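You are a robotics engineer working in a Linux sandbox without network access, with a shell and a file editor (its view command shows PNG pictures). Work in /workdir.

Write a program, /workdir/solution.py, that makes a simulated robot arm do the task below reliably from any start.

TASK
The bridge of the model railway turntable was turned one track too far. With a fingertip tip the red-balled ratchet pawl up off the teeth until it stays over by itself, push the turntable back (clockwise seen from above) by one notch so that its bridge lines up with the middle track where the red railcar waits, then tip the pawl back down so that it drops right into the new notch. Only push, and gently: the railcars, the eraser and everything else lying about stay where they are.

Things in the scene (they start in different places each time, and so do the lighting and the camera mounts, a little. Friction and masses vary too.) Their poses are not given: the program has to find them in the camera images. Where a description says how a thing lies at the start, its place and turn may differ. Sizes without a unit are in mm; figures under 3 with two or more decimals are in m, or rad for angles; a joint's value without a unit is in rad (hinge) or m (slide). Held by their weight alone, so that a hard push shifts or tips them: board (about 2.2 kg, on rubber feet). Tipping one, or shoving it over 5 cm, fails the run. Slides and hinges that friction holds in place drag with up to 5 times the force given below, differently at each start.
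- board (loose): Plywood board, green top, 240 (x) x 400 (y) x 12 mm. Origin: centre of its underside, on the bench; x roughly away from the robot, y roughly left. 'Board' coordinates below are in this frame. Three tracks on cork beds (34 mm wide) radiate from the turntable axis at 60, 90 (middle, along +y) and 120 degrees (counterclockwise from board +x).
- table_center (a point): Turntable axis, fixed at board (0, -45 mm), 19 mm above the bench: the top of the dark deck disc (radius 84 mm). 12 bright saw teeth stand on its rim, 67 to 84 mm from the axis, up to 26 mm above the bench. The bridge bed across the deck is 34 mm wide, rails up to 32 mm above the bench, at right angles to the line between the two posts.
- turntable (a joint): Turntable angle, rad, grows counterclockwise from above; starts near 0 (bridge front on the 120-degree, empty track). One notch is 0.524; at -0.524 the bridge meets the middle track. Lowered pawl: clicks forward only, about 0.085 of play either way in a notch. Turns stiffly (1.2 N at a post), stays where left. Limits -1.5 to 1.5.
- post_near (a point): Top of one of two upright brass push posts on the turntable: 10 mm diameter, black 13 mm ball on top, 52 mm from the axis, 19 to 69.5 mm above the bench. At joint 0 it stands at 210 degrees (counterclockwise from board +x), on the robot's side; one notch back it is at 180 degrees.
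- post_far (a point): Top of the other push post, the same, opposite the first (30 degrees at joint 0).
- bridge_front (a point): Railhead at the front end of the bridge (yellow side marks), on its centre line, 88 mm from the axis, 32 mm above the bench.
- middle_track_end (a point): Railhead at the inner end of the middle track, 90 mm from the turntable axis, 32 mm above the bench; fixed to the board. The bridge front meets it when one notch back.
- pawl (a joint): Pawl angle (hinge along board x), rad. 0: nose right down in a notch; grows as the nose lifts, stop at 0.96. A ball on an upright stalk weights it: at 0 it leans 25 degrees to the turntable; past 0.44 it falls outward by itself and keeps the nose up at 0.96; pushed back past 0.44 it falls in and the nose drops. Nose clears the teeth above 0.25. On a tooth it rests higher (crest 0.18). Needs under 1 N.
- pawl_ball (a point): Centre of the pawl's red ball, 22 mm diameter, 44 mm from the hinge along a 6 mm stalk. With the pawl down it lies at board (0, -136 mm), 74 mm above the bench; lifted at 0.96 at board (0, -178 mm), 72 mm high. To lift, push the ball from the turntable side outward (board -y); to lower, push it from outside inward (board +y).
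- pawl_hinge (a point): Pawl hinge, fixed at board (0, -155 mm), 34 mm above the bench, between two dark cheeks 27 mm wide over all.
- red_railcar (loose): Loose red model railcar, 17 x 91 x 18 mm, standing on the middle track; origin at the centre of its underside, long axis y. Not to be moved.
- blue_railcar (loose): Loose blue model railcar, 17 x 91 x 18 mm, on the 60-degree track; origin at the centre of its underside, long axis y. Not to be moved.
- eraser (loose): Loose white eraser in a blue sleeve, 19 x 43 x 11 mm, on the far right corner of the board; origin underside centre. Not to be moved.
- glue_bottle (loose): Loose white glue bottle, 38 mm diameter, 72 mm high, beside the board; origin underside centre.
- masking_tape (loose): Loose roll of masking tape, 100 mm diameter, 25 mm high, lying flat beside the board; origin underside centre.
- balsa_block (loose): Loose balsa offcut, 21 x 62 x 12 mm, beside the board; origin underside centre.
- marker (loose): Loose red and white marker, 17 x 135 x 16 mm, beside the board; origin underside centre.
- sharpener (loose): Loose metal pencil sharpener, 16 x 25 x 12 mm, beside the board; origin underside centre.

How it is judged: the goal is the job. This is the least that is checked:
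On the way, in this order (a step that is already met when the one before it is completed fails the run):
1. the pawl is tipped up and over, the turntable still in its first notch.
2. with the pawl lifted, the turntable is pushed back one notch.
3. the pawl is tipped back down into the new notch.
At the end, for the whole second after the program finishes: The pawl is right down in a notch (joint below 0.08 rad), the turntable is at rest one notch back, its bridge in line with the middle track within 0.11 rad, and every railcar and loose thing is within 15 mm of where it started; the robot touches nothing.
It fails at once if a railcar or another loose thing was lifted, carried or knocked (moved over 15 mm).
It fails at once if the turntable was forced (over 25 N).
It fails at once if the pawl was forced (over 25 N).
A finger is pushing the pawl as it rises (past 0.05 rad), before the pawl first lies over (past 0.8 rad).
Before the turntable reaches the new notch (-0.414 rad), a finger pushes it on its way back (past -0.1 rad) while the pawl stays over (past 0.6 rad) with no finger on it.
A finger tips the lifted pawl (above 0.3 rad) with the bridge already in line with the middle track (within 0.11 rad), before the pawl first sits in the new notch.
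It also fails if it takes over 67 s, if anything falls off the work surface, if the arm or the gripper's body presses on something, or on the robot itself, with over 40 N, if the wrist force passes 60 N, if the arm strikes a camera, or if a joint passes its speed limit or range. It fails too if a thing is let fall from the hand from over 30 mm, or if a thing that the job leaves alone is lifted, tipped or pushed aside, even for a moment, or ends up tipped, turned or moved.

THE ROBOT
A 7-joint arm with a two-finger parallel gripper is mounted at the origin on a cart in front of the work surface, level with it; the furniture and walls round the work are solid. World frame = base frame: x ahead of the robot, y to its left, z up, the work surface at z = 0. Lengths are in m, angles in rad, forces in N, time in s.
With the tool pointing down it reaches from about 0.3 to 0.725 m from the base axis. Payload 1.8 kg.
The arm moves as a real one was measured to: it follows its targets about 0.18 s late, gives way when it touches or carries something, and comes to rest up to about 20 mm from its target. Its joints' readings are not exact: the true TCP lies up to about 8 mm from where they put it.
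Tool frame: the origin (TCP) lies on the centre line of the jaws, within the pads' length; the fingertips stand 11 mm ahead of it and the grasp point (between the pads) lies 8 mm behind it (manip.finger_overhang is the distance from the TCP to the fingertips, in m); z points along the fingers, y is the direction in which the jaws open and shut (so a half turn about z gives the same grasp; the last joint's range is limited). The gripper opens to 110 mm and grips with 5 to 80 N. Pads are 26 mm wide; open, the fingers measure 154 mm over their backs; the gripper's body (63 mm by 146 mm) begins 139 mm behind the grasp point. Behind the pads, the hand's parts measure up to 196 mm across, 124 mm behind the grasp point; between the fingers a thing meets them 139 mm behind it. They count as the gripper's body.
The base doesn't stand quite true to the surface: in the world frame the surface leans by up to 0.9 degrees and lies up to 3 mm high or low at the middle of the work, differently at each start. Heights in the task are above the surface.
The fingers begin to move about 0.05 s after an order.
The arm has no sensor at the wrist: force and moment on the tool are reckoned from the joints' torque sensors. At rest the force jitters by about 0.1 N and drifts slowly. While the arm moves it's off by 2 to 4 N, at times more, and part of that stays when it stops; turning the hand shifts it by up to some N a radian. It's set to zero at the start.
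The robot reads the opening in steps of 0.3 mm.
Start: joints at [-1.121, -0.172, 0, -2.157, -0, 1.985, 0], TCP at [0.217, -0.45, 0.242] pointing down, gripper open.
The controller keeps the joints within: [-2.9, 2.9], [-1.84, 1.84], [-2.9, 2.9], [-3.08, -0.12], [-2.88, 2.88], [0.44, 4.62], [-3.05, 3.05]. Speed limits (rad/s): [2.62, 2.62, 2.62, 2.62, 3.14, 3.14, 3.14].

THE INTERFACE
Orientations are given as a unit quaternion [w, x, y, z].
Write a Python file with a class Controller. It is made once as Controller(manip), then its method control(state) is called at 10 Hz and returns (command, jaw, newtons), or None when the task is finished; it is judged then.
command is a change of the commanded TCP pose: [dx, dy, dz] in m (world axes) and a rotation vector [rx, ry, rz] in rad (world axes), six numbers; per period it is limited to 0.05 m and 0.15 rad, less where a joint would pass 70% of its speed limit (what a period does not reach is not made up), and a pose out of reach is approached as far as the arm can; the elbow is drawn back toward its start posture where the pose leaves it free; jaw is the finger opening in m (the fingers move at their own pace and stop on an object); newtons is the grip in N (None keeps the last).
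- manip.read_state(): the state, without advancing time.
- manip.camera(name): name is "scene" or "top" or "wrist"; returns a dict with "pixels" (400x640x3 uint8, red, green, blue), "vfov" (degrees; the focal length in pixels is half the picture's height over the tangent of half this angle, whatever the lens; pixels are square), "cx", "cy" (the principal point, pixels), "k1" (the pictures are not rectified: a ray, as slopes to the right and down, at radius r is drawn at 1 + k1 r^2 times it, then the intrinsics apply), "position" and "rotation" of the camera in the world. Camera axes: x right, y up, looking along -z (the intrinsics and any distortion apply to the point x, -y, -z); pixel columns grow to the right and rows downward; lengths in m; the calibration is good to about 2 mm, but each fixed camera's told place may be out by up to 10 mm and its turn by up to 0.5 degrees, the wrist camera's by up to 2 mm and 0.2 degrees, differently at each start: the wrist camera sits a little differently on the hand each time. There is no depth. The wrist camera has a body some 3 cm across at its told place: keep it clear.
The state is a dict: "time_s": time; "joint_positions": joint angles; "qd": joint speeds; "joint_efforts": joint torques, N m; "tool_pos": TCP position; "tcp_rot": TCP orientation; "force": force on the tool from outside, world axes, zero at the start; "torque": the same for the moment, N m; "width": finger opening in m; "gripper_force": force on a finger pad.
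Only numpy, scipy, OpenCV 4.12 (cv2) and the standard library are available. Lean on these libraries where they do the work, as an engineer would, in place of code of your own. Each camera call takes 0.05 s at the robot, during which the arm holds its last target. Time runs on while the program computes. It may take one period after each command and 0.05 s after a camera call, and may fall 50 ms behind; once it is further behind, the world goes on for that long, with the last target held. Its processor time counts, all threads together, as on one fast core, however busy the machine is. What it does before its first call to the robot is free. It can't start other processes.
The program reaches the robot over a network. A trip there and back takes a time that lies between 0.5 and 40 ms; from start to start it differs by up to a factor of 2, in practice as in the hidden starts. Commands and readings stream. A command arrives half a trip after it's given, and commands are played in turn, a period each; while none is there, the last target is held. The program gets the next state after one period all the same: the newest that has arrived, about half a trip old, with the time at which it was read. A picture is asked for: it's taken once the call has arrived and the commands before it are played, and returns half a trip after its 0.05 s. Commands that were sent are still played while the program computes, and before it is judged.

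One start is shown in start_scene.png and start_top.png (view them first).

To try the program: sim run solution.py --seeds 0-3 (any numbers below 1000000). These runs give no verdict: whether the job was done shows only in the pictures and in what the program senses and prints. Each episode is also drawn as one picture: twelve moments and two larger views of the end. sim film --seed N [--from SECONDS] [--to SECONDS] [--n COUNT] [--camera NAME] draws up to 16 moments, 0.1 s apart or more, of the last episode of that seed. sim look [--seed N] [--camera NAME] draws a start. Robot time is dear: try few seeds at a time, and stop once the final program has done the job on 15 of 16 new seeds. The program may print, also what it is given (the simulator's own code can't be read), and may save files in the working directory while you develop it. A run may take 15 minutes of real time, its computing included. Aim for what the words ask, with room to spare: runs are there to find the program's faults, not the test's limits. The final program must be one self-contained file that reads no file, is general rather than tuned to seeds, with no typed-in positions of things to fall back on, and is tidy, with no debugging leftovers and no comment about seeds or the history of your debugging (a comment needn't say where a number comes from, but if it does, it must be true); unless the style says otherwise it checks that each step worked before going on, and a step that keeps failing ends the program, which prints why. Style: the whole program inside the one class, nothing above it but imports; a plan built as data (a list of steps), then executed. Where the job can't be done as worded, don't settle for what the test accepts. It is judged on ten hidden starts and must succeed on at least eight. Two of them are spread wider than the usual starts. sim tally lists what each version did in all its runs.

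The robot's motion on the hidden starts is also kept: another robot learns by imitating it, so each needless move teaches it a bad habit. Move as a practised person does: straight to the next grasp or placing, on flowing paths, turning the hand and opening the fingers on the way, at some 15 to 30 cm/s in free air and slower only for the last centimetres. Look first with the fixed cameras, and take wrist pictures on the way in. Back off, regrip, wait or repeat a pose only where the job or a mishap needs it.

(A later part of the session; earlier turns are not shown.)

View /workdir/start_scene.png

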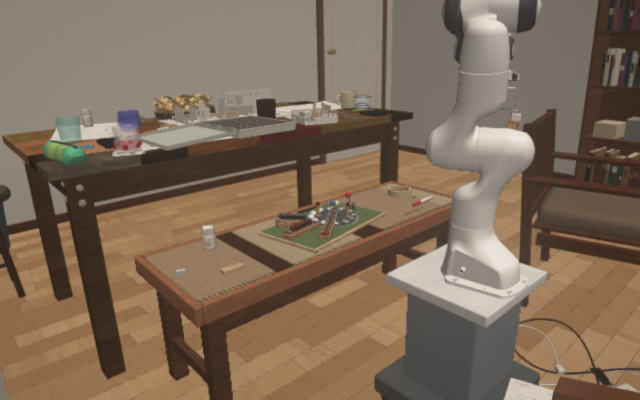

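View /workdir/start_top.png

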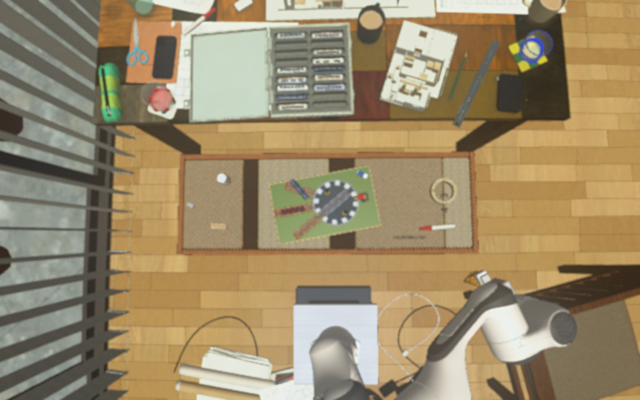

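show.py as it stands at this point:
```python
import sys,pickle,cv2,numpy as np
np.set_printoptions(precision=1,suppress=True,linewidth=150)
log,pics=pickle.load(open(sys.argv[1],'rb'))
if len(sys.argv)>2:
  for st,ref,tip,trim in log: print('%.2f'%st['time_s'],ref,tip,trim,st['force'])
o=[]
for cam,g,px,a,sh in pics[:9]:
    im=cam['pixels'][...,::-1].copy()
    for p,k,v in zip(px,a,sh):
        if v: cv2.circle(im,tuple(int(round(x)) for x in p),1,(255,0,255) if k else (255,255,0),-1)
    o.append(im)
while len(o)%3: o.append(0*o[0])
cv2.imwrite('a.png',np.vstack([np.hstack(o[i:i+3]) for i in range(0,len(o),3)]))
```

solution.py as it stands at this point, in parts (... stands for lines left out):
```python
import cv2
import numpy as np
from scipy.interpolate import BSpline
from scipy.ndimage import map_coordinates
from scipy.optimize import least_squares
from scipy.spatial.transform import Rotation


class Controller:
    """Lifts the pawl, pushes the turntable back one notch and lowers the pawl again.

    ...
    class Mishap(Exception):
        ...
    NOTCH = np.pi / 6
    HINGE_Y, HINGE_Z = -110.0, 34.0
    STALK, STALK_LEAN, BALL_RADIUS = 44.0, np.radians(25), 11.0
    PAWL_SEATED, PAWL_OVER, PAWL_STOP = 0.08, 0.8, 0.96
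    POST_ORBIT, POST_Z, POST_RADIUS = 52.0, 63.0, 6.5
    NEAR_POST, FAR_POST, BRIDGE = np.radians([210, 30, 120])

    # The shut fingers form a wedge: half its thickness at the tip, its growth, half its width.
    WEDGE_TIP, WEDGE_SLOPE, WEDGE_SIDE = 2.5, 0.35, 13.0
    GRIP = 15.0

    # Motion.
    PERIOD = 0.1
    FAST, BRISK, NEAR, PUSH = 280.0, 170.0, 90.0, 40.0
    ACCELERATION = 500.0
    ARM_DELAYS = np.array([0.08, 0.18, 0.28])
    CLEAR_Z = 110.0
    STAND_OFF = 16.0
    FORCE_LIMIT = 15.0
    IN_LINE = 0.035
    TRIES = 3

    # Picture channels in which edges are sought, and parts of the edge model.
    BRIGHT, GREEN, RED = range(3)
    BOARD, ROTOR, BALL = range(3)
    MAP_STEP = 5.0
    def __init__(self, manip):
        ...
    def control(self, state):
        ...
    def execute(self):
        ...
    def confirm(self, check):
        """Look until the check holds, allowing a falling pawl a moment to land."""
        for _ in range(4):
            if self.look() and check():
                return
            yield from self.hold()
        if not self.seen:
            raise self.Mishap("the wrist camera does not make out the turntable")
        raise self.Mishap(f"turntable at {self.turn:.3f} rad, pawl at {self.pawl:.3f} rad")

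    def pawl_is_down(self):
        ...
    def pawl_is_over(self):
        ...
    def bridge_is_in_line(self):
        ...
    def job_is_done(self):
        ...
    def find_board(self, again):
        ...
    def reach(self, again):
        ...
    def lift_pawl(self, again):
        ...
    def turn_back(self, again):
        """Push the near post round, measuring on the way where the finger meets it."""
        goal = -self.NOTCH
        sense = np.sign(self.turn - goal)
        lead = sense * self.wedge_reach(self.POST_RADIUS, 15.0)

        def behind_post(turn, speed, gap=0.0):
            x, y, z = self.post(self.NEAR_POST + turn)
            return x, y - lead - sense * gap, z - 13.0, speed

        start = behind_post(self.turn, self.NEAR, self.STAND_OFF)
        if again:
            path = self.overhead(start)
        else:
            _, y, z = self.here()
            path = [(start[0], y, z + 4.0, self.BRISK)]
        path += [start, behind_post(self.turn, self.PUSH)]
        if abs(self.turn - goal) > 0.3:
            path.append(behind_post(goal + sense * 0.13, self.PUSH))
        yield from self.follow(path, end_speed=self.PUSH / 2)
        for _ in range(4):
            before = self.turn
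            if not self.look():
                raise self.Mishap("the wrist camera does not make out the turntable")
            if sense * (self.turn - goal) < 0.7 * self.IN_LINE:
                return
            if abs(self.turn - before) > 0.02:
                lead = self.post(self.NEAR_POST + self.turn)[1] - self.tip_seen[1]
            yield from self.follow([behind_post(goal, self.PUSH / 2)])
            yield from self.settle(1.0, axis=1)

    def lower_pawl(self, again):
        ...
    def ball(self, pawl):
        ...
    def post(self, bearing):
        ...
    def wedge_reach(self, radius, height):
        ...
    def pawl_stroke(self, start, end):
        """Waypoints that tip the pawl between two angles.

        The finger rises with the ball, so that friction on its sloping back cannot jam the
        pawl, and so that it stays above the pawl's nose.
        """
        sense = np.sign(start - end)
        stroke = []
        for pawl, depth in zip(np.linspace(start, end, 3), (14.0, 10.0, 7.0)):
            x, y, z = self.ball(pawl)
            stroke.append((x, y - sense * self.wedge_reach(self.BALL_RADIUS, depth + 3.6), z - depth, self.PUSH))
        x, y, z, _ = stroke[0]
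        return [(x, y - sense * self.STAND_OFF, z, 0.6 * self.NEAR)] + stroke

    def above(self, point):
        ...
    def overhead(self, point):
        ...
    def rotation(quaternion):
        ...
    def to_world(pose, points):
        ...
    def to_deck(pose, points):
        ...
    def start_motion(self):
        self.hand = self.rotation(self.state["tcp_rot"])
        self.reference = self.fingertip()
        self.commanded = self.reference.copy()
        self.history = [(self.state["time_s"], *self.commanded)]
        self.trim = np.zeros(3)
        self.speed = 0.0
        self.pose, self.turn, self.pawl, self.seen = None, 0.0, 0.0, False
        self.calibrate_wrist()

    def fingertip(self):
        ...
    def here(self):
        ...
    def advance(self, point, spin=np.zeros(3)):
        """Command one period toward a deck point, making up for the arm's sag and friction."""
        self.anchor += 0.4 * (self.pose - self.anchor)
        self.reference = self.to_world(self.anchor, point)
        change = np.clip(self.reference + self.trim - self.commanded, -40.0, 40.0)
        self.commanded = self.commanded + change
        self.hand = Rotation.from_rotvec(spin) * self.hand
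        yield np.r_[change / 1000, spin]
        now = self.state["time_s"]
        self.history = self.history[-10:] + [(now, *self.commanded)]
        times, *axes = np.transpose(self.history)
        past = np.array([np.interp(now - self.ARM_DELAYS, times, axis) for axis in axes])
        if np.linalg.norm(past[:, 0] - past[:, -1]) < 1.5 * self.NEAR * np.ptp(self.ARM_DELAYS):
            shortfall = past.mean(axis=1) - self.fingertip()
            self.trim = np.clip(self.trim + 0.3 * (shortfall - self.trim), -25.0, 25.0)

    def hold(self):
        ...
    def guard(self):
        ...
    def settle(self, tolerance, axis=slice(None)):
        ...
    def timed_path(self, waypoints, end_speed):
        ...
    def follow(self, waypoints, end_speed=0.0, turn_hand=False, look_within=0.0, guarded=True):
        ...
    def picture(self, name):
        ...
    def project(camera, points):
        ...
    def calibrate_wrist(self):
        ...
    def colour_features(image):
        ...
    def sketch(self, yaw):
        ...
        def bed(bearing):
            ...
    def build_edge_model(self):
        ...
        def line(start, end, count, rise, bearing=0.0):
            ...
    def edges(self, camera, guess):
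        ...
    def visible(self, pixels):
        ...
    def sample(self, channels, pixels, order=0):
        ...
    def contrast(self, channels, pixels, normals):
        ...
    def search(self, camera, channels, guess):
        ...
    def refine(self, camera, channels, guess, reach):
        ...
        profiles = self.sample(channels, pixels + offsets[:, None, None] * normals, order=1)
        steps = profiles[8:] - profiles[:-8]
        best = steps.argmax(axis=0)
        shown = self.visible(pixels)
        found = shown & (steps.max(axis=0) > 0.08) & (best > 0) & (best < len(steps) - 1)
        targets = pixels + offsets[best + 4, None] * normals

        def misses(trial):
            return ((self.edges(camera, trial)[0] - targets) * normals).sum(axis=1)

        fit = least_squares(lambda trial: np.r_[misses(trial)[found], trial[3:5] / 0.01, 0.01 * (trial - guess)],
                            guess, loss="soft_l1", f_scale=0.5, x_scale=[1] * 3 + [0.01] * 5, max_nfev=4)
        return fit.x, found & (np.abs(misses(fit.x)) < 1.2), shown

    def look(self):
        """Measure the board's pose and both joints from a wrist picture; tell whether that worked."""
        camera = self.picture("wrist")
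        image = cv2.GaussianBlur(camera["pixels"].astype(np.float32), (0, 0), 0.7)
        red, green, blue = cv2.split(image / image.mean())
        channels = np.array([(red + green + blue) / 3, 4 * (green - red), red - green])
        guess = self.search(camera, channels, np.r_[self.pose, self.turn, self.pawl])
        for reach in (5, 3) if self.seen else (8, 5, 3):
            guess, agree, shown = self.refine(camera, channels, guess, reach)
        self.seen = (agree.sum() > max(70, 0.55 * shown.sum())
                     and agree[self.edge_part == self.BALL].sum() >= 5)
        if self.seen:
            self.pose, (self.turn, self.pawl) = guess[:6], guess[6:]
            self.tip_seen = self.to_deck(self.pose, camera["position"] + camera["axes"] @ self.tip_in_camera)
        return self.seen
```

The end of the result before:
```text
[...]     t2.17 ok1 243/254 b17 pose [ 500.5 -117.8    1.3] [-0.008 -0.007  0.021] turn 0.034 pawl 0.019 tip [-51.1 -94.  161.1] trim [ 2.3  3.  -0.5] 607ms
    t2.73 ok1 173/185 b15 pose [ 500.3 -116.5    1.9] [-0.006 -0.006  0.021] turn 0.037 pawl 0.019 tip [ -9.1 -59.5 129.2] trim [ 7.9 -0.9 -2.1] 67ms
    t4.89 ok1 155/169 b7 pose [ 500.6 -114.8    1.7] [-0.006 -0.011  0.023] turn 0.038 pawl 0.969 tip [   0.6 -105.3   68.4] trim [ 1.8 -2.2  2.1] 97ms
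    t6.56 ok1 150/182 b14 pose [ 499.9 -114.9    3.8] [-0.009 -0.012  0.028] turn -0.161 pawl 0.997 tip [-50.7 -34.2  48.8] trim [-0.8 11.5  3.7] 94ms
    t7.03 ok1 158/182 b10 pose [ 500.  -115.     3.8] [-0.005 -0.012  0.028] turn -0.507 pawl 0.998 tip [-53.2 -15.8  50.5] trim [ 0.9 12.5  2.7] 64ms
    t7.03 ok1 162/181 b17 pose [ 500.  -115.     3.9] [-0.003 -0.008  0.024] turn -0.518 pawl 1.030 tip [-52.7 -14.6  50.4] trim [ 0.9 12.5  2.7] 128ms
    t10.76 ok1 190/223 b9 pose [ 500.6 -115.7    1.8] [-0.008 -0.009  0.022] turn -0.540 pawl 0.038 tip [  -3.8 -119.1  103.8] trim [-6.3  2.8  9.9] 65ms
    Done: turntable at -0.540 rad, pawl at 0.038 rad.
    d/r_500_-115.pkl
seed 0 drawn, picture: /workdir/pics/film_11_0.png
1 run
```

```bash
cd /workdir; python3 show.py d/r_500_-115.pkl v
```

View /workdir/a.png

```text
0.00 [-298.1 -317.9  226.8] [-300.  -319.6  227.1] [0. 0. 0.] [0. 0. 0.]
0.47 [-292.8 -313.3  226. ] [-300.  -319.6  227.1] [ 0.3  0.3 -0.1] [-0.1 -0.5 -0.1]
0.57 [-284.  -305.6  224.5] [-299.9 -319.5  227.1] [ 0.8  0.8 -0.1] [-0.2 -0.4 -0.4]
0.68 [-271.6 -294.7  222.5] [-298.7 -319.   227. ] [ 1.5  1.6 -0.3] [-1.4 -0.7 -0.4]
0.78 [-255.7 -280.7  219.7] [-294.  -316.1  226.2] [ 2.3  3.  -0.5] [-3.3  0.4 -0.7]
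0.88 [-236.4 -263.8  216.2] [-284.8 -309.6  223.9] [ 2.3  3.  -0.5] [-2.7 -0.4  0.3]
0.97 [-216.3 -246.2  212.4] [-271.3 -298.6  220.4] [ 2.3  3.  -0.5] [-2.   0.1 -0.2]
1.07 [-196.4 -228.7  208.3] [-253.1 -283.8  216.8] [ 2.3  3.  -0.5] [-3.2 -1.2 -0.9]
1.18 [-176.8 -211.5  204. ] [-232.1 -266.4  213.3] [ 2.3  3.  -0.5] [-1.8 -0.2 -0.5]
1.27 [-157.5 -194.6  199.4] [-210.6 -247.6  209.8] [ 2.3  3.  -0.5] [-2.7 -0.2  1.3]
1.38 [-138.6 -177.9  194.6] [-189.6 -228.4  206.2] [ 2.3  3.  -0.5] [-3.3  0.2 -2.8]
1.48 [-120.1 -161.7  189.4] [-170.  -209.9  202.3] [ 2.3  3.  -0.5] [-4.5  0.4 -1.3]
1.57 [-102.2 -146.   183.9] [-151.9 -192.3  198.3] [ 2.3  3.  -0.5] [-4.3  0.2  0. ]
1.68 [ -85.  -130.9  178. ] [-135.1 -175.1  194.9] [ 2.3  3.  -0.5] [-5.6  0.3 -0.7]
1.77 [ -68.5 -116.5  171.7] [-118.5 -158.5  191.4] [ 2.3  3.  -0.5] [-4.7 -0.5 -0.7]
1.88 [ -53.1 -102.9  164.8] [-101.8 -142.6  186.8] [ 2.3  3.  -0.5] [-4.8  0.  -1.7]
1.98 [-38.8 -90.4 157.4] [ -85.8 -126.8  180.4] [ 2.3  3.  -0.5] [-4.7 -0.  -0. ]
2.08 [-26.  -79.2 149.2] [ -70.9 -111.2  172.5] [ 2.3  3.  -0.5] [-7.5 -1.6 -0.4]
2.17 [-15.  -69.6 140.2] [-55.5 -96.3 163.5] [ 2.3  3.  -0.5] [-6.6 -0.9 -1.3]
2.42 [ -6.6 -62.2 130.3] [-28.7 -68.4 146. ] [ 4.3  0.5 -0.4] [-6.6 -1.1 -0.9]
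2.52 [ -1.5 -57.7 119.7] [-24.4 -66.3 142.4] [ 6.1 -0.4 -0.6] [-6.7 -2.9  0.2]
2.62 [  0.  -56.4 110. ] [-18.4 -63.8 138.2] [ 7.3 -0.6 -1.2] [-7.2 -2.5 -0.6]
2.73 [ -0.  -56.4 104.6] [-10.6 -59.8 131.1] [ 7.9 -0.9 -2.1] [-7.6 -2.7 -0.8]
2.89 [  0.  -56.5  99.3] [ -1.1 -52.9 114.1] [ 7.8 -2.2 -2.2] [-5.8 -1.3 -0.6]
2.99 [  0.  -56.6  94.1] [  0.8 -51.6 105.5] [ 7.6 -3.3 -1.6] [-6.5 -0.6 -1.3]
3.09 [ -0.  -56.8  88.8] [  1.5 -52.7  99.4] [ 7.3 -4.  -0.7] [-5.3 -1.1 -1.4]
3.19 [ -0.  -57.1  83.6] [  1.8 -54.7  95.1] [ 6.9 -4.1 -0.2] [-6.1 -2.8 -0.4]
3.29 [ -0.  -57.6  78.4] [  2.1 -56.7  91.7] [ 6.5 -3.9 -0.2] [-7.  -1.6  0.7]
3.39 [ -0.  -58.2  73.2] [  2.6 -58.   88.4] [ 5.9 -3.6 -0.6] [-7.7 -2.1  0.4]
3.49 [ -0.  -59.2  68.2] [  3.3 -58.8  84.8] [ 5.2 -3.3 -1.2] [-9.4 -0.3  0.9]
3.59 [ -0.  -60.7  63.5] [  4.2 -59.3  80.4] [ 4.3 -3.1 -1.9] [-7.1 -0.4 -0.7]
3.69 [ -0.  -63.7  60. ] [  4.7 -59.7  75.2] [ 3.3 -2.9 -2.4] [-7.4 -1.4 -0.9]
3.79 [  0.  -68.2  60.1] [  4.3 -60.4  69.4] [ 2.5 -2.8 -2.7] [-6.7 -2.5 -0.3]
3.89 [  0.  -72.3  60.9] [  3.4 -61.7  63.7] [ 1.9 -3.  -2.6] [-6.3 -1.8 -0.1]
3.99 [  0.  -76.2  62. ] [  2.1 -64.2  59.4] [ 1.7 -3.2 -2.1] [-7.8 -0.4  0.7]
4.09 [  0.  -79.8  63.6] [  1.7 -66.6  58.6] [ 1.4 -3.8 -1.7] [-8.1  4.6  5.4]
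4.19 [  0.  -83.4  65.1] [  1.7 -68.2  59.4] [ 1.1 -5.1 -1.3] [-6.5  3.2  2.5]
4.29 [  0.  -87.1  66.4] [  1.4 -71.9  60.1] [ 0.9 -6.1 -0.8] [-5.2  0.6 -0.2]
4.39 [ -0.  -91.   67.3] [  0.1 -78.1  60.8] [ 1.  -6.2 -0.1] [-7.4 -0.8 -2.1]
4.49 [ -0.  -94.8  68.1] [ -1.3 -85.   61.6] [ 1.4 -5.6  0.7] [-5.6 -1.5  0.3]
4.59 [  0.  -98.7  68.7] [ -2.  -91.4  62.9] [ 1.9 -4.7  1.4] [-7.3 -1.6 -0.9]
4.69 [  -0.  -102.6   69.2] [ -1.7 -96.3  64.5] [ 2.1 -3.6  1.8] [-7.3 -0.8 -0.9]
4.79 [  -0.  -104.9   69.5] [  -0.6 -100.    66.3] [ 2.1 -2.8  2.1] [-8.  -1.2 -2.3]
4.89 [  -2.4 -104.9   69.7] [   0.6 -103.8   68.1] [ 1.8 -2.2  2.1] [-7.1 -0.6 -2.1]
5.06 [  -9.4 -104.6   70.2] [   1.5 -108.3   70. ] [ 1.3 -1.4  1.9] [-6.4 -1.8 -1.5]
5.16 [ -21.  -103.1   70.5] [   1.2 -109.4   70.2] [ 0.5 -0.6  1.8] [-7.8 -2.2 -1.4]
5.26 [-35.2 -97.6  69.1] [   0.9 -110.    70.1] [-1.2  0.3  1.8] [-7.3 -2.6 -0.1]
5.36 [-43.3 -86.9  64.5] [  -2.2 -110.1   68.5] [-3.9  1.6  2.3] [-5.6 -1.6  0. ]
5.46 [-44.  -75.7  59. ] [ -11.9 -108.4   65.3] [-3.9  1.6  2.3] [-5.5 -2.8 -0.9]
5.56 [-44.  -65.8  54.6] [ -26.7 -102.7   62. ] [-3.9  1.6  2.3] [-7.1 -2.6 -0.9]
5.66 [-44.  -57.3  51.5] [-38.7 -93.1  59.1] [-4.5  4.   3.4] [-6.3 -4.  -0.6]
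5.76 [-44.  -50.1  50. ] [-44.7 -81.2  56.3] [-4.1  5.4  3.8] [-7.8 -0.8 -1.4]
5.86 [-44.5 -44.4  50. ] [-47.1 -69.1  53.4] [-3.2  6.   3.8] [-5.4 -2.1 -0.6]
5.96 [-45.6 -39.7  50. ] [-47.6 -57.8  50.9] [-2.4  5.8  3.9] [-6.6 -4.  -0.3]
6.06 [-46.7 -35.4  50. ] [-47.4 -48.5  49.3] [-1.9  5.4  4.2] [-6.7 -1.2 -1.7]
6.16 [-47.9 -31.4  50. ] [-47.3 -43.   49. ] [-1.5  5.3  4.4] [-8.2 -4.5 -0.5]
6.26 [-49.1 -27.6  50. ] [-47.7 -42.5  49.9] [-1.3  6.5  4.3] [-5.8 -5.8 -2.8]
6.36 [-50.4 -23.9  50. ] [-47.8 -41.3  50.6] [-1.2  8.2  4.1] [-5.9 -6.  -1.4]
6.46 [-51.6 -20.6  50. ] [-49.  -38.8  50.8] [-1.1  9.9  3.9] [-7.7 -6.6  0.1]
6.56 [-51.7 -18.9  50. ] [-50.7 -35.   50.1] [-0.8 11.5  3.7] [-9.  -7.3 -0.1]
6.72 [-51.9 -17.1  50. ] [-53.1 -26.8  50. ] [-0.2 12.5  3.4] [-7.2 -4.5 -0.9]
6.83 [-52.  -15.7  50. ] [-53.6 -22.6  50.1] [ 0.3 12.8  3.1] [-8.6 -5.  -1. ]
6.92 [-52.  -15.7  50. ] [-53.6 -19.2  50.3] [ 0.6 12.8  2.9] [-8.4 -4.1  0.6]
7.03 [-52.  -18.   50.6] [-53.2 -16.4  50.5] [ 0.9 12.5  2.7] [-8.6 -6.1 -1.5]
7.26 [-52.  -24.8  52.1] [-52.5 -13.6  50.7] [ 1.  11.8  2.5] [-8.1 -3.8  0.1]
7.36 [-52.  -36.3  54.1] [-52.5 -13.6  50.6] [ 1.1 10.8  2.5] [-7.9 -3.9 -0.1]
7.46 [-52.  -52.   55.9] [-52.8 -14.6  50.6] [1.3 9.3 2.7] [-5.9 -2.3 -1.8]
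7.56 [-52.  -68.4  57.1] [-53.7 -17.7  50.7] [1.8 6.7 3.2] [-5.4  0.9 -0.5]
7.66 [-52.  -84.8  57.8] [-54.6 -25.9  51.8] [1.8 6.7 3.2] [-5.5  0.3 -1.6]
7.76 [ -52.  -101.2   58.1] [-54.3 -40.4  55.1] [1.8 6.7 3.2] [-5.7  0.2 -0.8]
7.86 [ -51.9 -117.7   58.1] [-53.6 -59.3  59.3] [1.8 6.7 3.2] [-4.8 -1.6  0.4]
7.96 [ -50.8 -133.9   58.1] [-53.1 -78.7  62.2] [1.8 6.7 3.2] [-8.7 -2.5 -0.3]
8.06 [ -47.9 -149.5   58.1] [-52.8 -96.8  63.3] [1.8 6.7 3.2] [-5.5 -1.1 -0.9]
8.16 [ -41.7 -163.1   58.1] [ -52.5 -113.3   63. ] [1.8 6.7 3.2] [-6.  -1.7 -1.9]
8.26 [ -31.  -170.    58.1] [ -51.7 -129.    62.5] [1.8 6.7 3.2] [-7.  -1.2 -1.2]
8.36 [ -20.3 -169.3   58.1] [ -49.1 -143.8   62.4] [1.8 6.7 3.2] [-6.9 -2.5 -1.5]
8.46 [ -11.9 -167.6   58.1] [ -43.4 -156.3   62.7] [3.4 5.  1.9] [-6.7 -2.4 -1. ]
8.56 [  -5.4 -165.3   58.1] [ -34.3 -164.    62.8] [4.6 4.4 0.8] [-8.3 -0.8 -0.2]
8.66 [  -1.  -162.    58.1] [ -23.9 -167.1   62.1] [5.3 4.4 0.2] [-8.5 -2.8 -0.6]
8.76 [   0.  -157.5   58.1] [ -13.8 -167.2   60.6] [ 5.5  4.8 -0.1] [-5.6 -2.2 -2.2]
8.86 [   0.  -153.3   58.7] [  -5.1 -165.2   58.6] [5.2 5.  0. ] [-6.7 -2.3  0.4]
8.96 [  -0.  -149.4   59.8] [   1.  -161.9   56.5] [4.4 5.2 0.6] [-8.3 -4.4 -0.6]
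9.06 [  -0.  -145.8   61.3] [   3.9 -157.6   55.1] [3.4 5.3 1.4] [-9.5 -3.4 -1.9]
9.16 [   0.  -142.3   63.1] [   5.5 -153.7   54.9] [2.2 5.5 2.3] [-7.6 -3.3  0.3]
9.26 [  -0.  -138.9   64.7] [   6.4 -152.3   55.3] [0.8 6.4 3.3] [-8.  -4.1  1.5]
9.36 [  -0.  -135.2   66.1] [   6.6 -150.8   56.3] [-0.6  7.7  4.4] [-5.6 -2.8 -0.5]
9.46 [   0.  -131.5   67.2] [   7.  -148.1   58.3] [-2.   9.1  5.3] [-7.6 -4.3 -1.3]
9.56 [  -0.  -127.8   68.2] [   7.9 -143.9   60.9] [-3.7 10.1  6. ] [-7.4 -4.1 -1.7]
9.66 [  -0.  -124.    69.1] [   8.5 -138.6   63.5] [-5.4 10.6  6.4] [-7.5 -5.3 -0.8]
9.76 [   0.  -120.2   69.8] [   8.2 -132.7   65.7] [-7.  10.7  6.5] [-6.2 -3.9 -1.4]
9.86 [  -0.  -118.    70.2] [   7.  -127.1   67.6] [-8.2 10.5  6.6] [-6.4 -2.2  0.1]
9.96 [   0.  -118.    70.2] [   5.2 -122.1   69. ] [-9.  10.1  6.5] [-7.  -5.   0.2]
10.06 [   0.  -118.4   72.2] [   3.  -118.2   70. ] [-9.3  9.5  6.4] [-6.7 -1.4 -0.7]
10.16 [   0.  -119.6   78.1] [   1.1 -115.9   70.8] [-9.3  9.   6.3] [-5.1 -0.9 -0. ]
10.26 [  -0.  -121.2   86.1] [  -0.1 -115.3   71.5] [-9.1  8.4  6.3] [-5.6 -2.7 -1.3]
10.36 [   0.  -122.8   94.1] [  -0.5 -115.2   73.1] [-9.   7.6  6.8] [-5.9 -3.4 -0.5]
10.46 [   0.  -124.4  102. ] [  -1.4 -114.9   76.4] [-8.6  6.4  7.8] [-5.6 -0.7 -3.2]
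10.56 [   0.  -125.6  108. ] [  -2.9 -115.2   82.3] [-7.8  5.1  9.1] [-6.8 -1.3 -1.8]
10.66 [  -0. -126.  110.] [  -3.7 -116.6   90.9] [-7.   3.8  9.9] [-5.2 -3.2 -1.8]
10.76 [  -0. -126.  110.] [  -3.5 -118.9  100.7] [-6.3  2.8  9.9] [-8.7 -1.6 -0.5]
```

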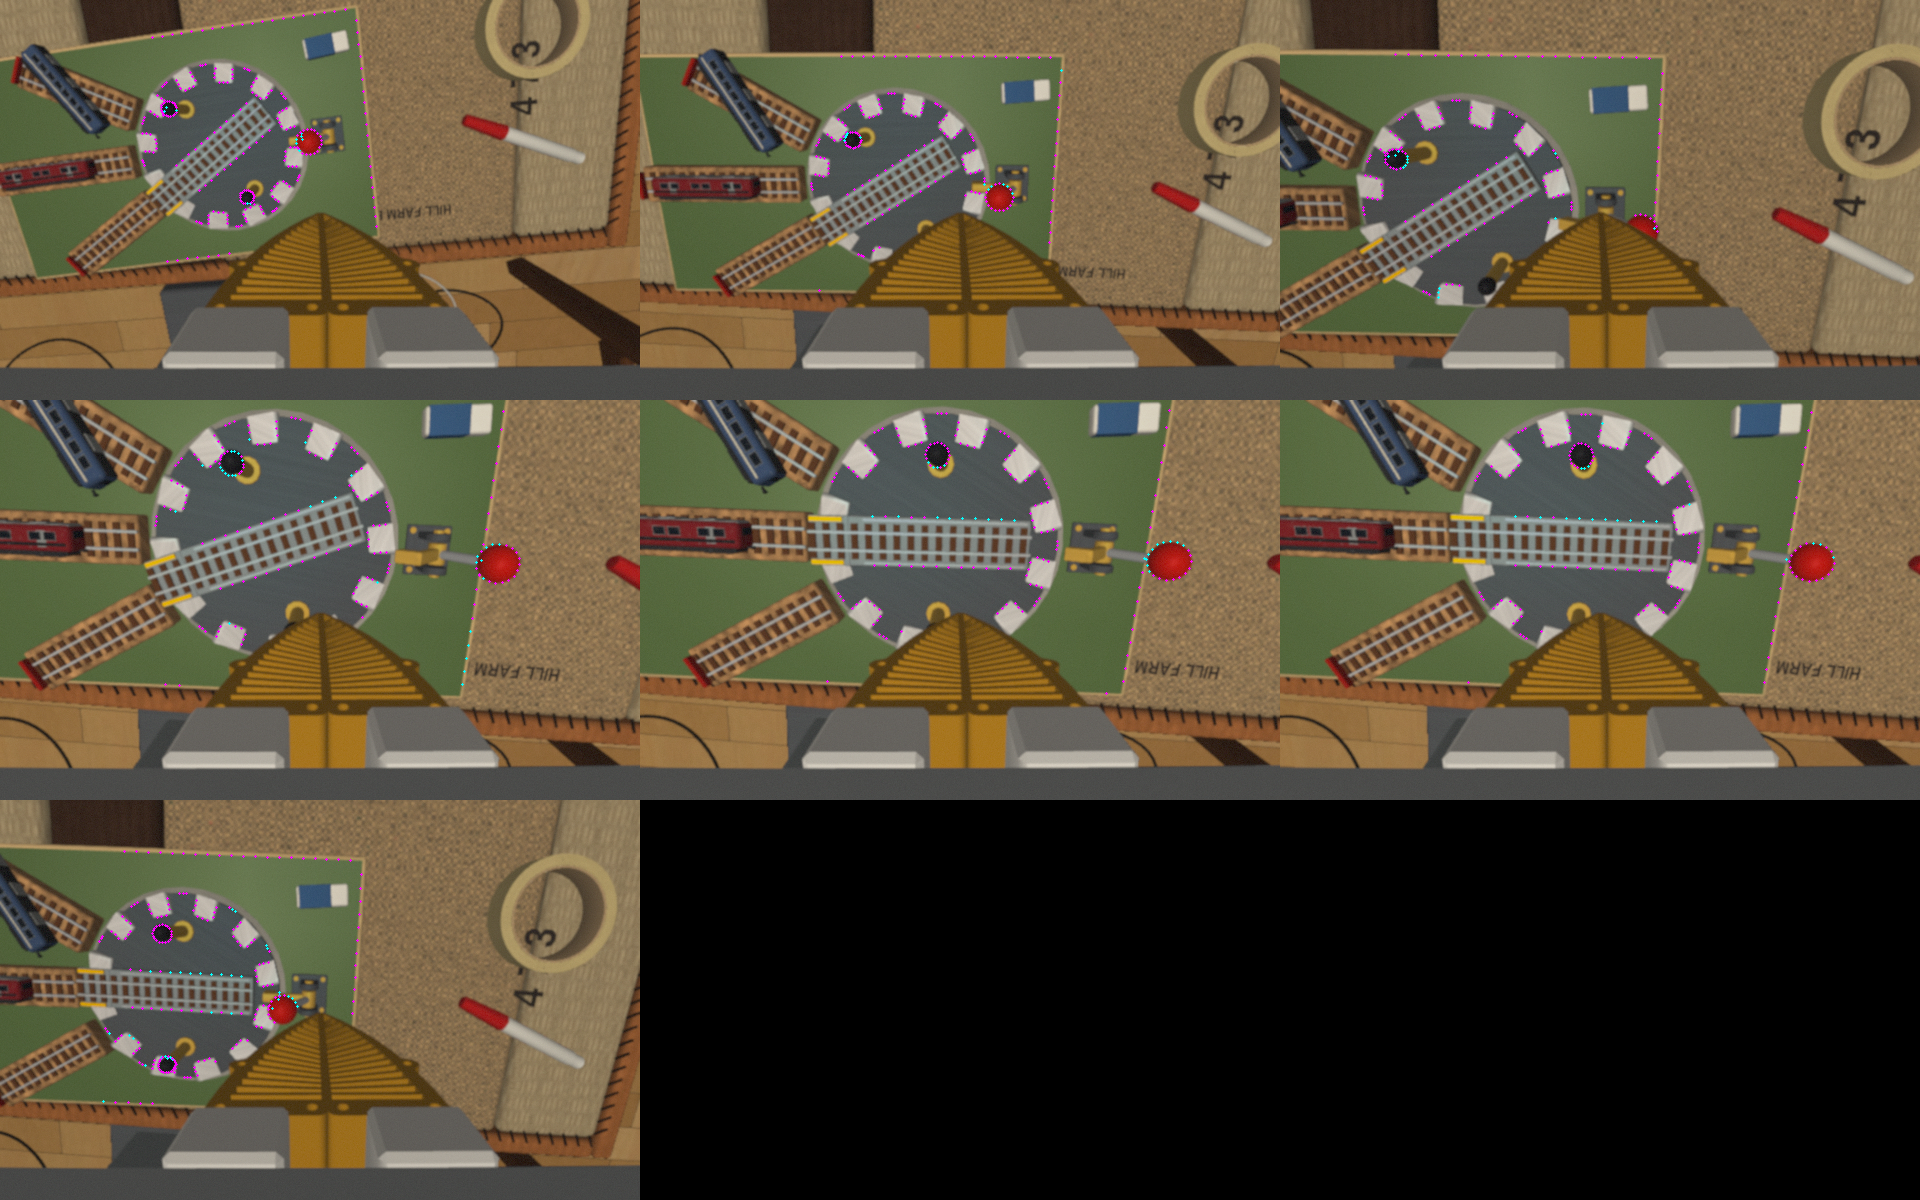

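```bash
cd /workdir; cat > fr.py <<'E'
import pickle,sys,numpy as np,cv2,time
from scipy.spatial.transform import Rotation as Rot
from solution import Controller
np.set_printoptions(precision=3,suppress=True,linewidth=150)
log,pics=pickle.load(open('d/r_500_-115.pkl','rb'))
o=[]
for i in (1,4,6):
    cam,g,px,a,sh=pics[i]
    im=cv2.resize(cam['pixels'][...,::-1],None,fx=4,fy=4,interpolation=cv2.INTER_CUBIC)
    for p,k,v in zip(px,a,sh):
        if v: cv2.circle(im,tuple(int(round(x*4+1.5)) for x in p),2,(255,0,255) if k else (255,255,0),-1)
    o.append({1:im[330:1000,650:1600],4:im[50:720,1300:2250],6:im[450:1120,350:1300]}[i])
cv2.imwrite('a.png',np.vstack([np.hstack(o[:2]),np.hstack([o[2],0*o[2]])]))
def fk(q):
    a=[0,0,0,.0825,-.0825,0,.088];d=[.333,0,.316,0,.384,0,0];al=np.array([0,-1,1,1,-1,1,1])*np.pi/2
    T=np.eye(4);Z=[];O=[]
    for i in range(7):
        A=np.eye(4);A[:3,:3]=Rot.from_euler('XZ',[al[i],q[i]]).as_matrix();A[:3,3]=[a[i],-d[i]*np.sin(al[i]),d[i]*np.cos(al[i])];T=T@A;Z.append(T[:3,2]);O.append(T[:3,3])
    return T
for st,*_ in log[::25]:
    T=fk(st['joint_positions']);print(T[:3,:3].T@(st['tool_pos']-T[:3,3]),st['joint_positions'])
E
python3 fr.py
```

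View /workdir/a.png

```text
[ 0.    -0.     0.337] [-1.121 -0.163  0.    -2.156 -0.     1.985  0.   ]
[ 0.    -0.     0.337] [-0.578  0.066  0.249 -2.231 -0.003  2.287 -0.383]
[ 0.    -0.     0.337] [-0.502  0.083  0.082 -2.326 -0.016  2.391 -0.459]
[ 0.    -0.     0.337] [-0.471  0.079 -0.045 -2.326 -0.008  2.431 -0.555]
```

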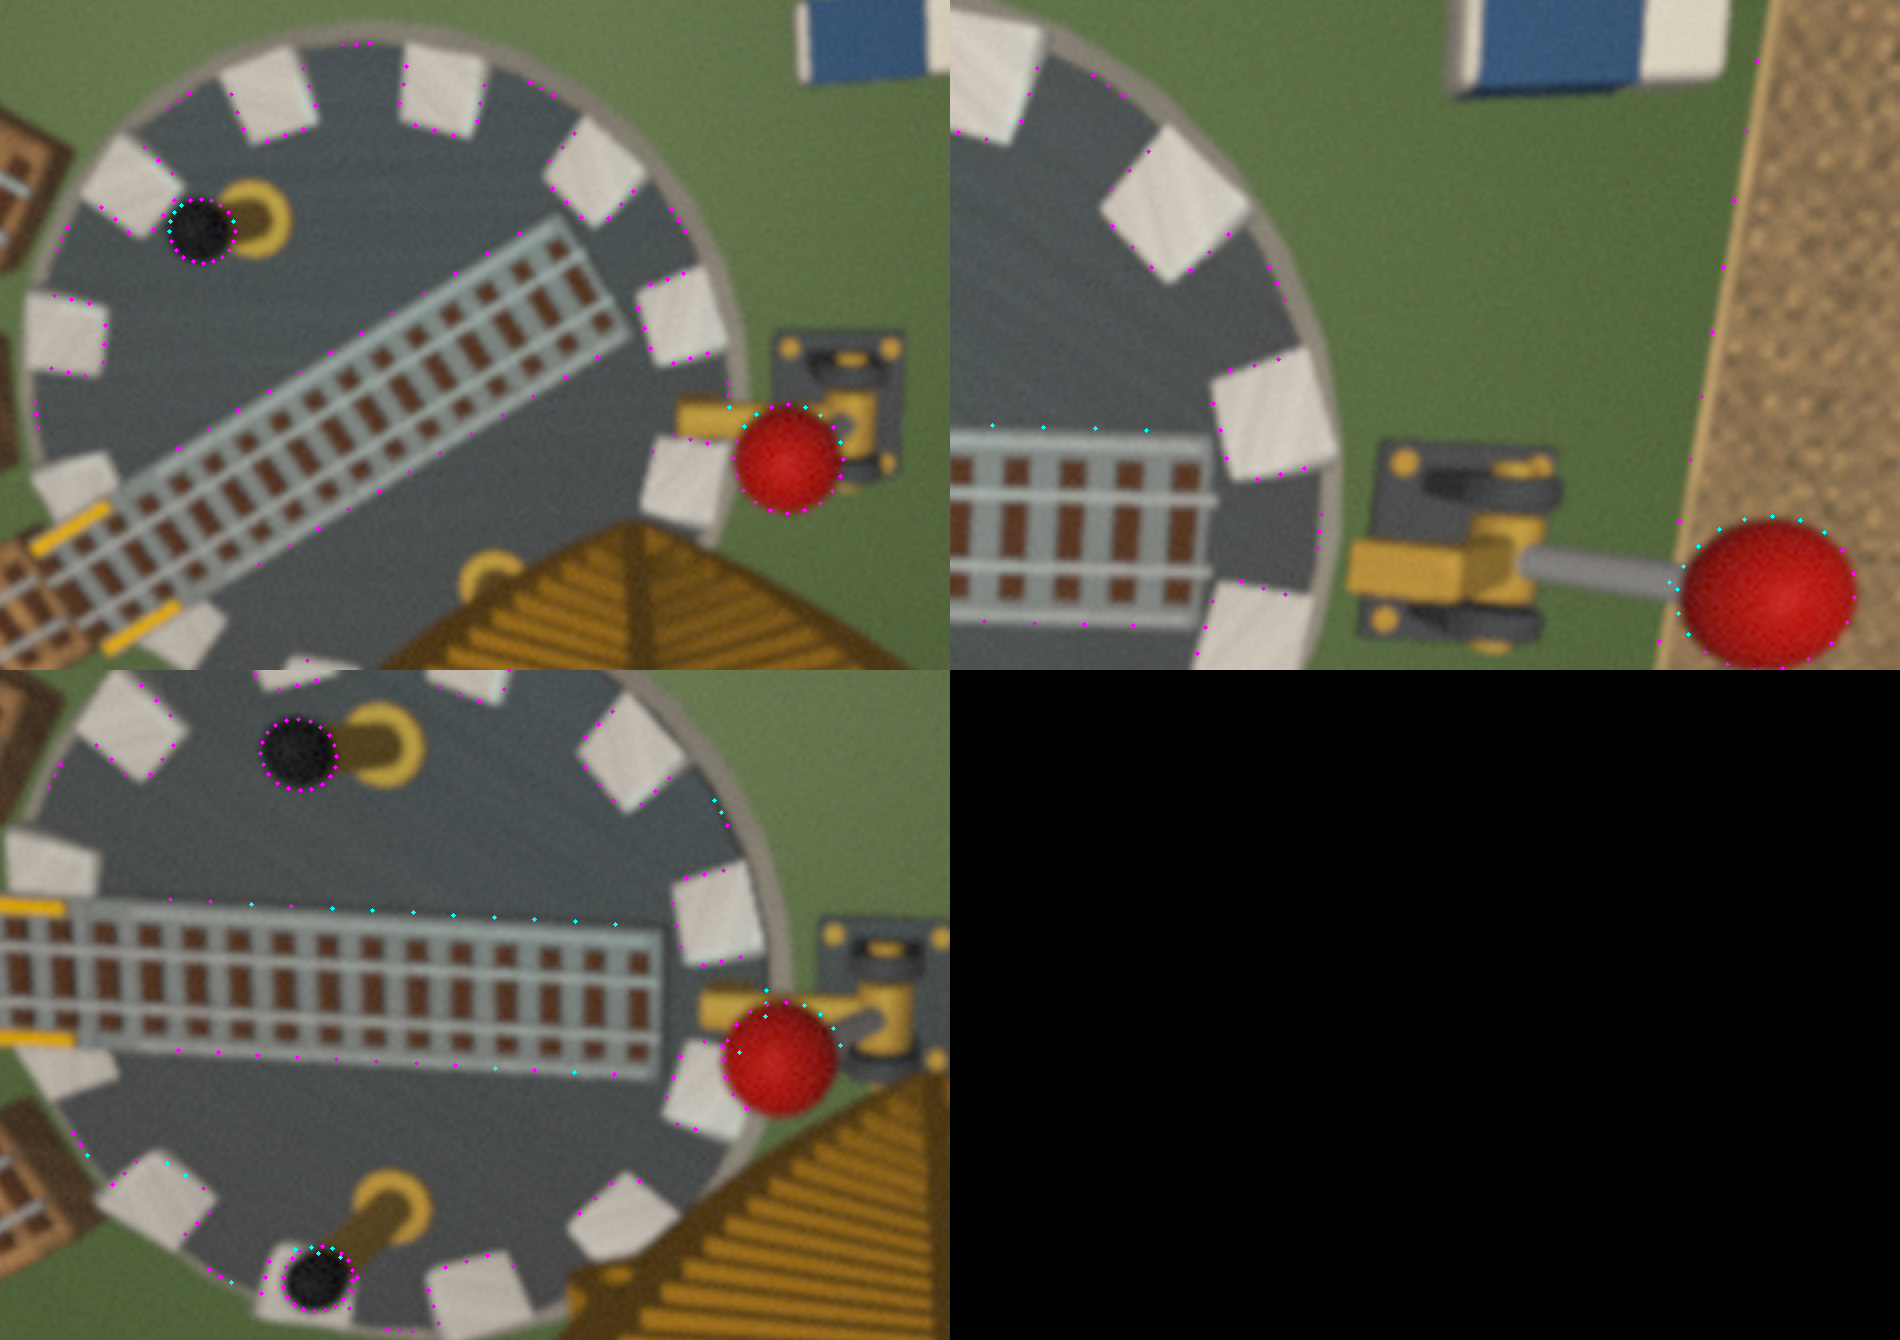

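```bash
cd /workdir; python3 - <<'E'
s=open('solution.py').read()
def rep(a,b):
    global s
    assert s.count(a)==1,a
    s=s.replace(a,b)
a=s.index("        def misses(trial):"); b=s.index("    def look(self):")
s=s[:a]+'''        def misses(trial):
            return ((self.edges(camera, trial)[0] - targets) * normals).sum(axis=1)

        # A linear fit, held weakly to the guess and to a level board.
        scale = np.array([1.0] * 3 + [0.01] * 5)
        slopes = approx_fprime(guess, misses, 1e-4 * scale) * scale
        matrix = np.vstack([slopes[found], 0.02 * np.eye(8), np.eye(8)[3:5]])
        start = np.r_[misses(guess)[found], np.zeros(8), (guess / scale)[3:5]]
        change = least_squares(lambda x: start + matrix @ x, np.linalg.lstsq(matrix, -start, rcond=None)[0],
                               lambda x: matrix.copy(), loss="soft_l1", f_scale=0.4, xtol=1e-2, max_nfev=20).x
        guess = guess + change * scale
        return guess, found & (np.abs(misses(guess)) < 1.2), shown

'''+s[b:]
rep("import least_squares","import approx_fprime, least_squares")
rep("4 * (green - red), red - green])","4 * (green - red), (red - green) / (red + green + 0.6)])")
rep("WEDGE_SIDE = 2.5,","WEDGE_SIDE = 4.0,")
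rep("STAND_OFF = 16.0","STAND_OFF = 22.0")
rep("self.trim + 0.3 * (","self.trim + 0.45 * (")
rep('''        return [(x, y - sense * self.STAND_OFF, z, 0.6 * self.NEAR)] + stroke
''','''        run_up = [(x, y - sense * share * self.STAND_OFF, z - 3.0, speed)
                  for share, speed in ((1.0, self.NEAR), (0.6, 1.3 * self.PUSH))]
        return run_up + stroke
''')
rep('''        for _ in range(4):
            if self.look() and check():''','''        for _ in range(4):
            if (self.just_seen or self.look()) and check():''')
rep('''        yield np.r_[change / 1000, spin]
''','''        self.just_seen = False
        yield np.r_[change / 1000, spin]
''')
rep('''self.pose, self.turn, self.pawl, self.seen = None, 0.0, 0.0, False''','''self.pose, self.turn, self.pawl = None, 0.0, 0.0
        self.seen = self.just_seen = False''')
rep('''        if self.seen:
            self.pose, (''','''        self.just_seen = self.seen
        if self.seen:
            self.pose, (''')
open('solution.py','w').write(s)
E
cat > off.py <<'E'
import pickle,sys,numpy as np,cv2,time,glob
from solution import Controller
np.set_printoptions(precision=3,suppress=True,linewidth=150)
class M: finger_overhang=.011
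def mk():
    c=Controller(M()); d=pickle.load(open(sorted(glob.glob('d/p_*'))[0],'rb')); c.state=d['st']; c.manip.camera=lambda n:d[n]; c.start_motion(); return c
if __name__=='__main__':
  c=mk()
  for f in sys.argv[1:]:
    log,pics=pickle.load(open(f,'rb')); c.seen=False; c.pose=pics[0][1][:6]+[12,-14,0,0,0,.03]; c.pose[2:5]=0; c.turn=c.pawl=0
    r0=Controller.refine
    def rf(*a):
        c.last=r0(c,*a); return c.last
    c.refine=rf
    for cam,*_ in pics:
        c.picture=lambda n:cam; t=time.time(); ok=c.look(); g,a,sh=c.last
        print(ok,a.sum(),sh.sum(),a[-20:].sum(),sh[-20:].sum(),g,int(1000*(time.time()-t)))
E
python3 off.py d/r_500_-115.pkl
```

```text
True 235 253 12 20 [ 500.55  -117.757    1.269   -0.008   -0.007    0.021    0.034    0.019] 99
True 173 181 16 20 [ 500.174 -116.373    2.227   -0.006   -0.005    0.022    0.037    0.017] 52
True 158 166 5 5 [ 500.498 -114.702    1.962   -0.01    -0.008    0.023    0.036    0.968] 49
True 176 182 18 20 [ 500.094 -114.912    3.563   -0.006   -0.006    0.022   -0.16     1.013] 57
True 162 180 16 20 [ 499.978 -114.98     3.838   -0.005   -0.009    0.023   -0.503    1.036] 65
True 161 179 17 20 [ 499.974 -114.954    3.896   -0.004   -0.009    0.024   -0.518    1.033] 59
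True 182 219 8 11 [ 500.611 -115.738    1.634   -0.01    -0.009    0.023   -0.54     0.046] 68
```

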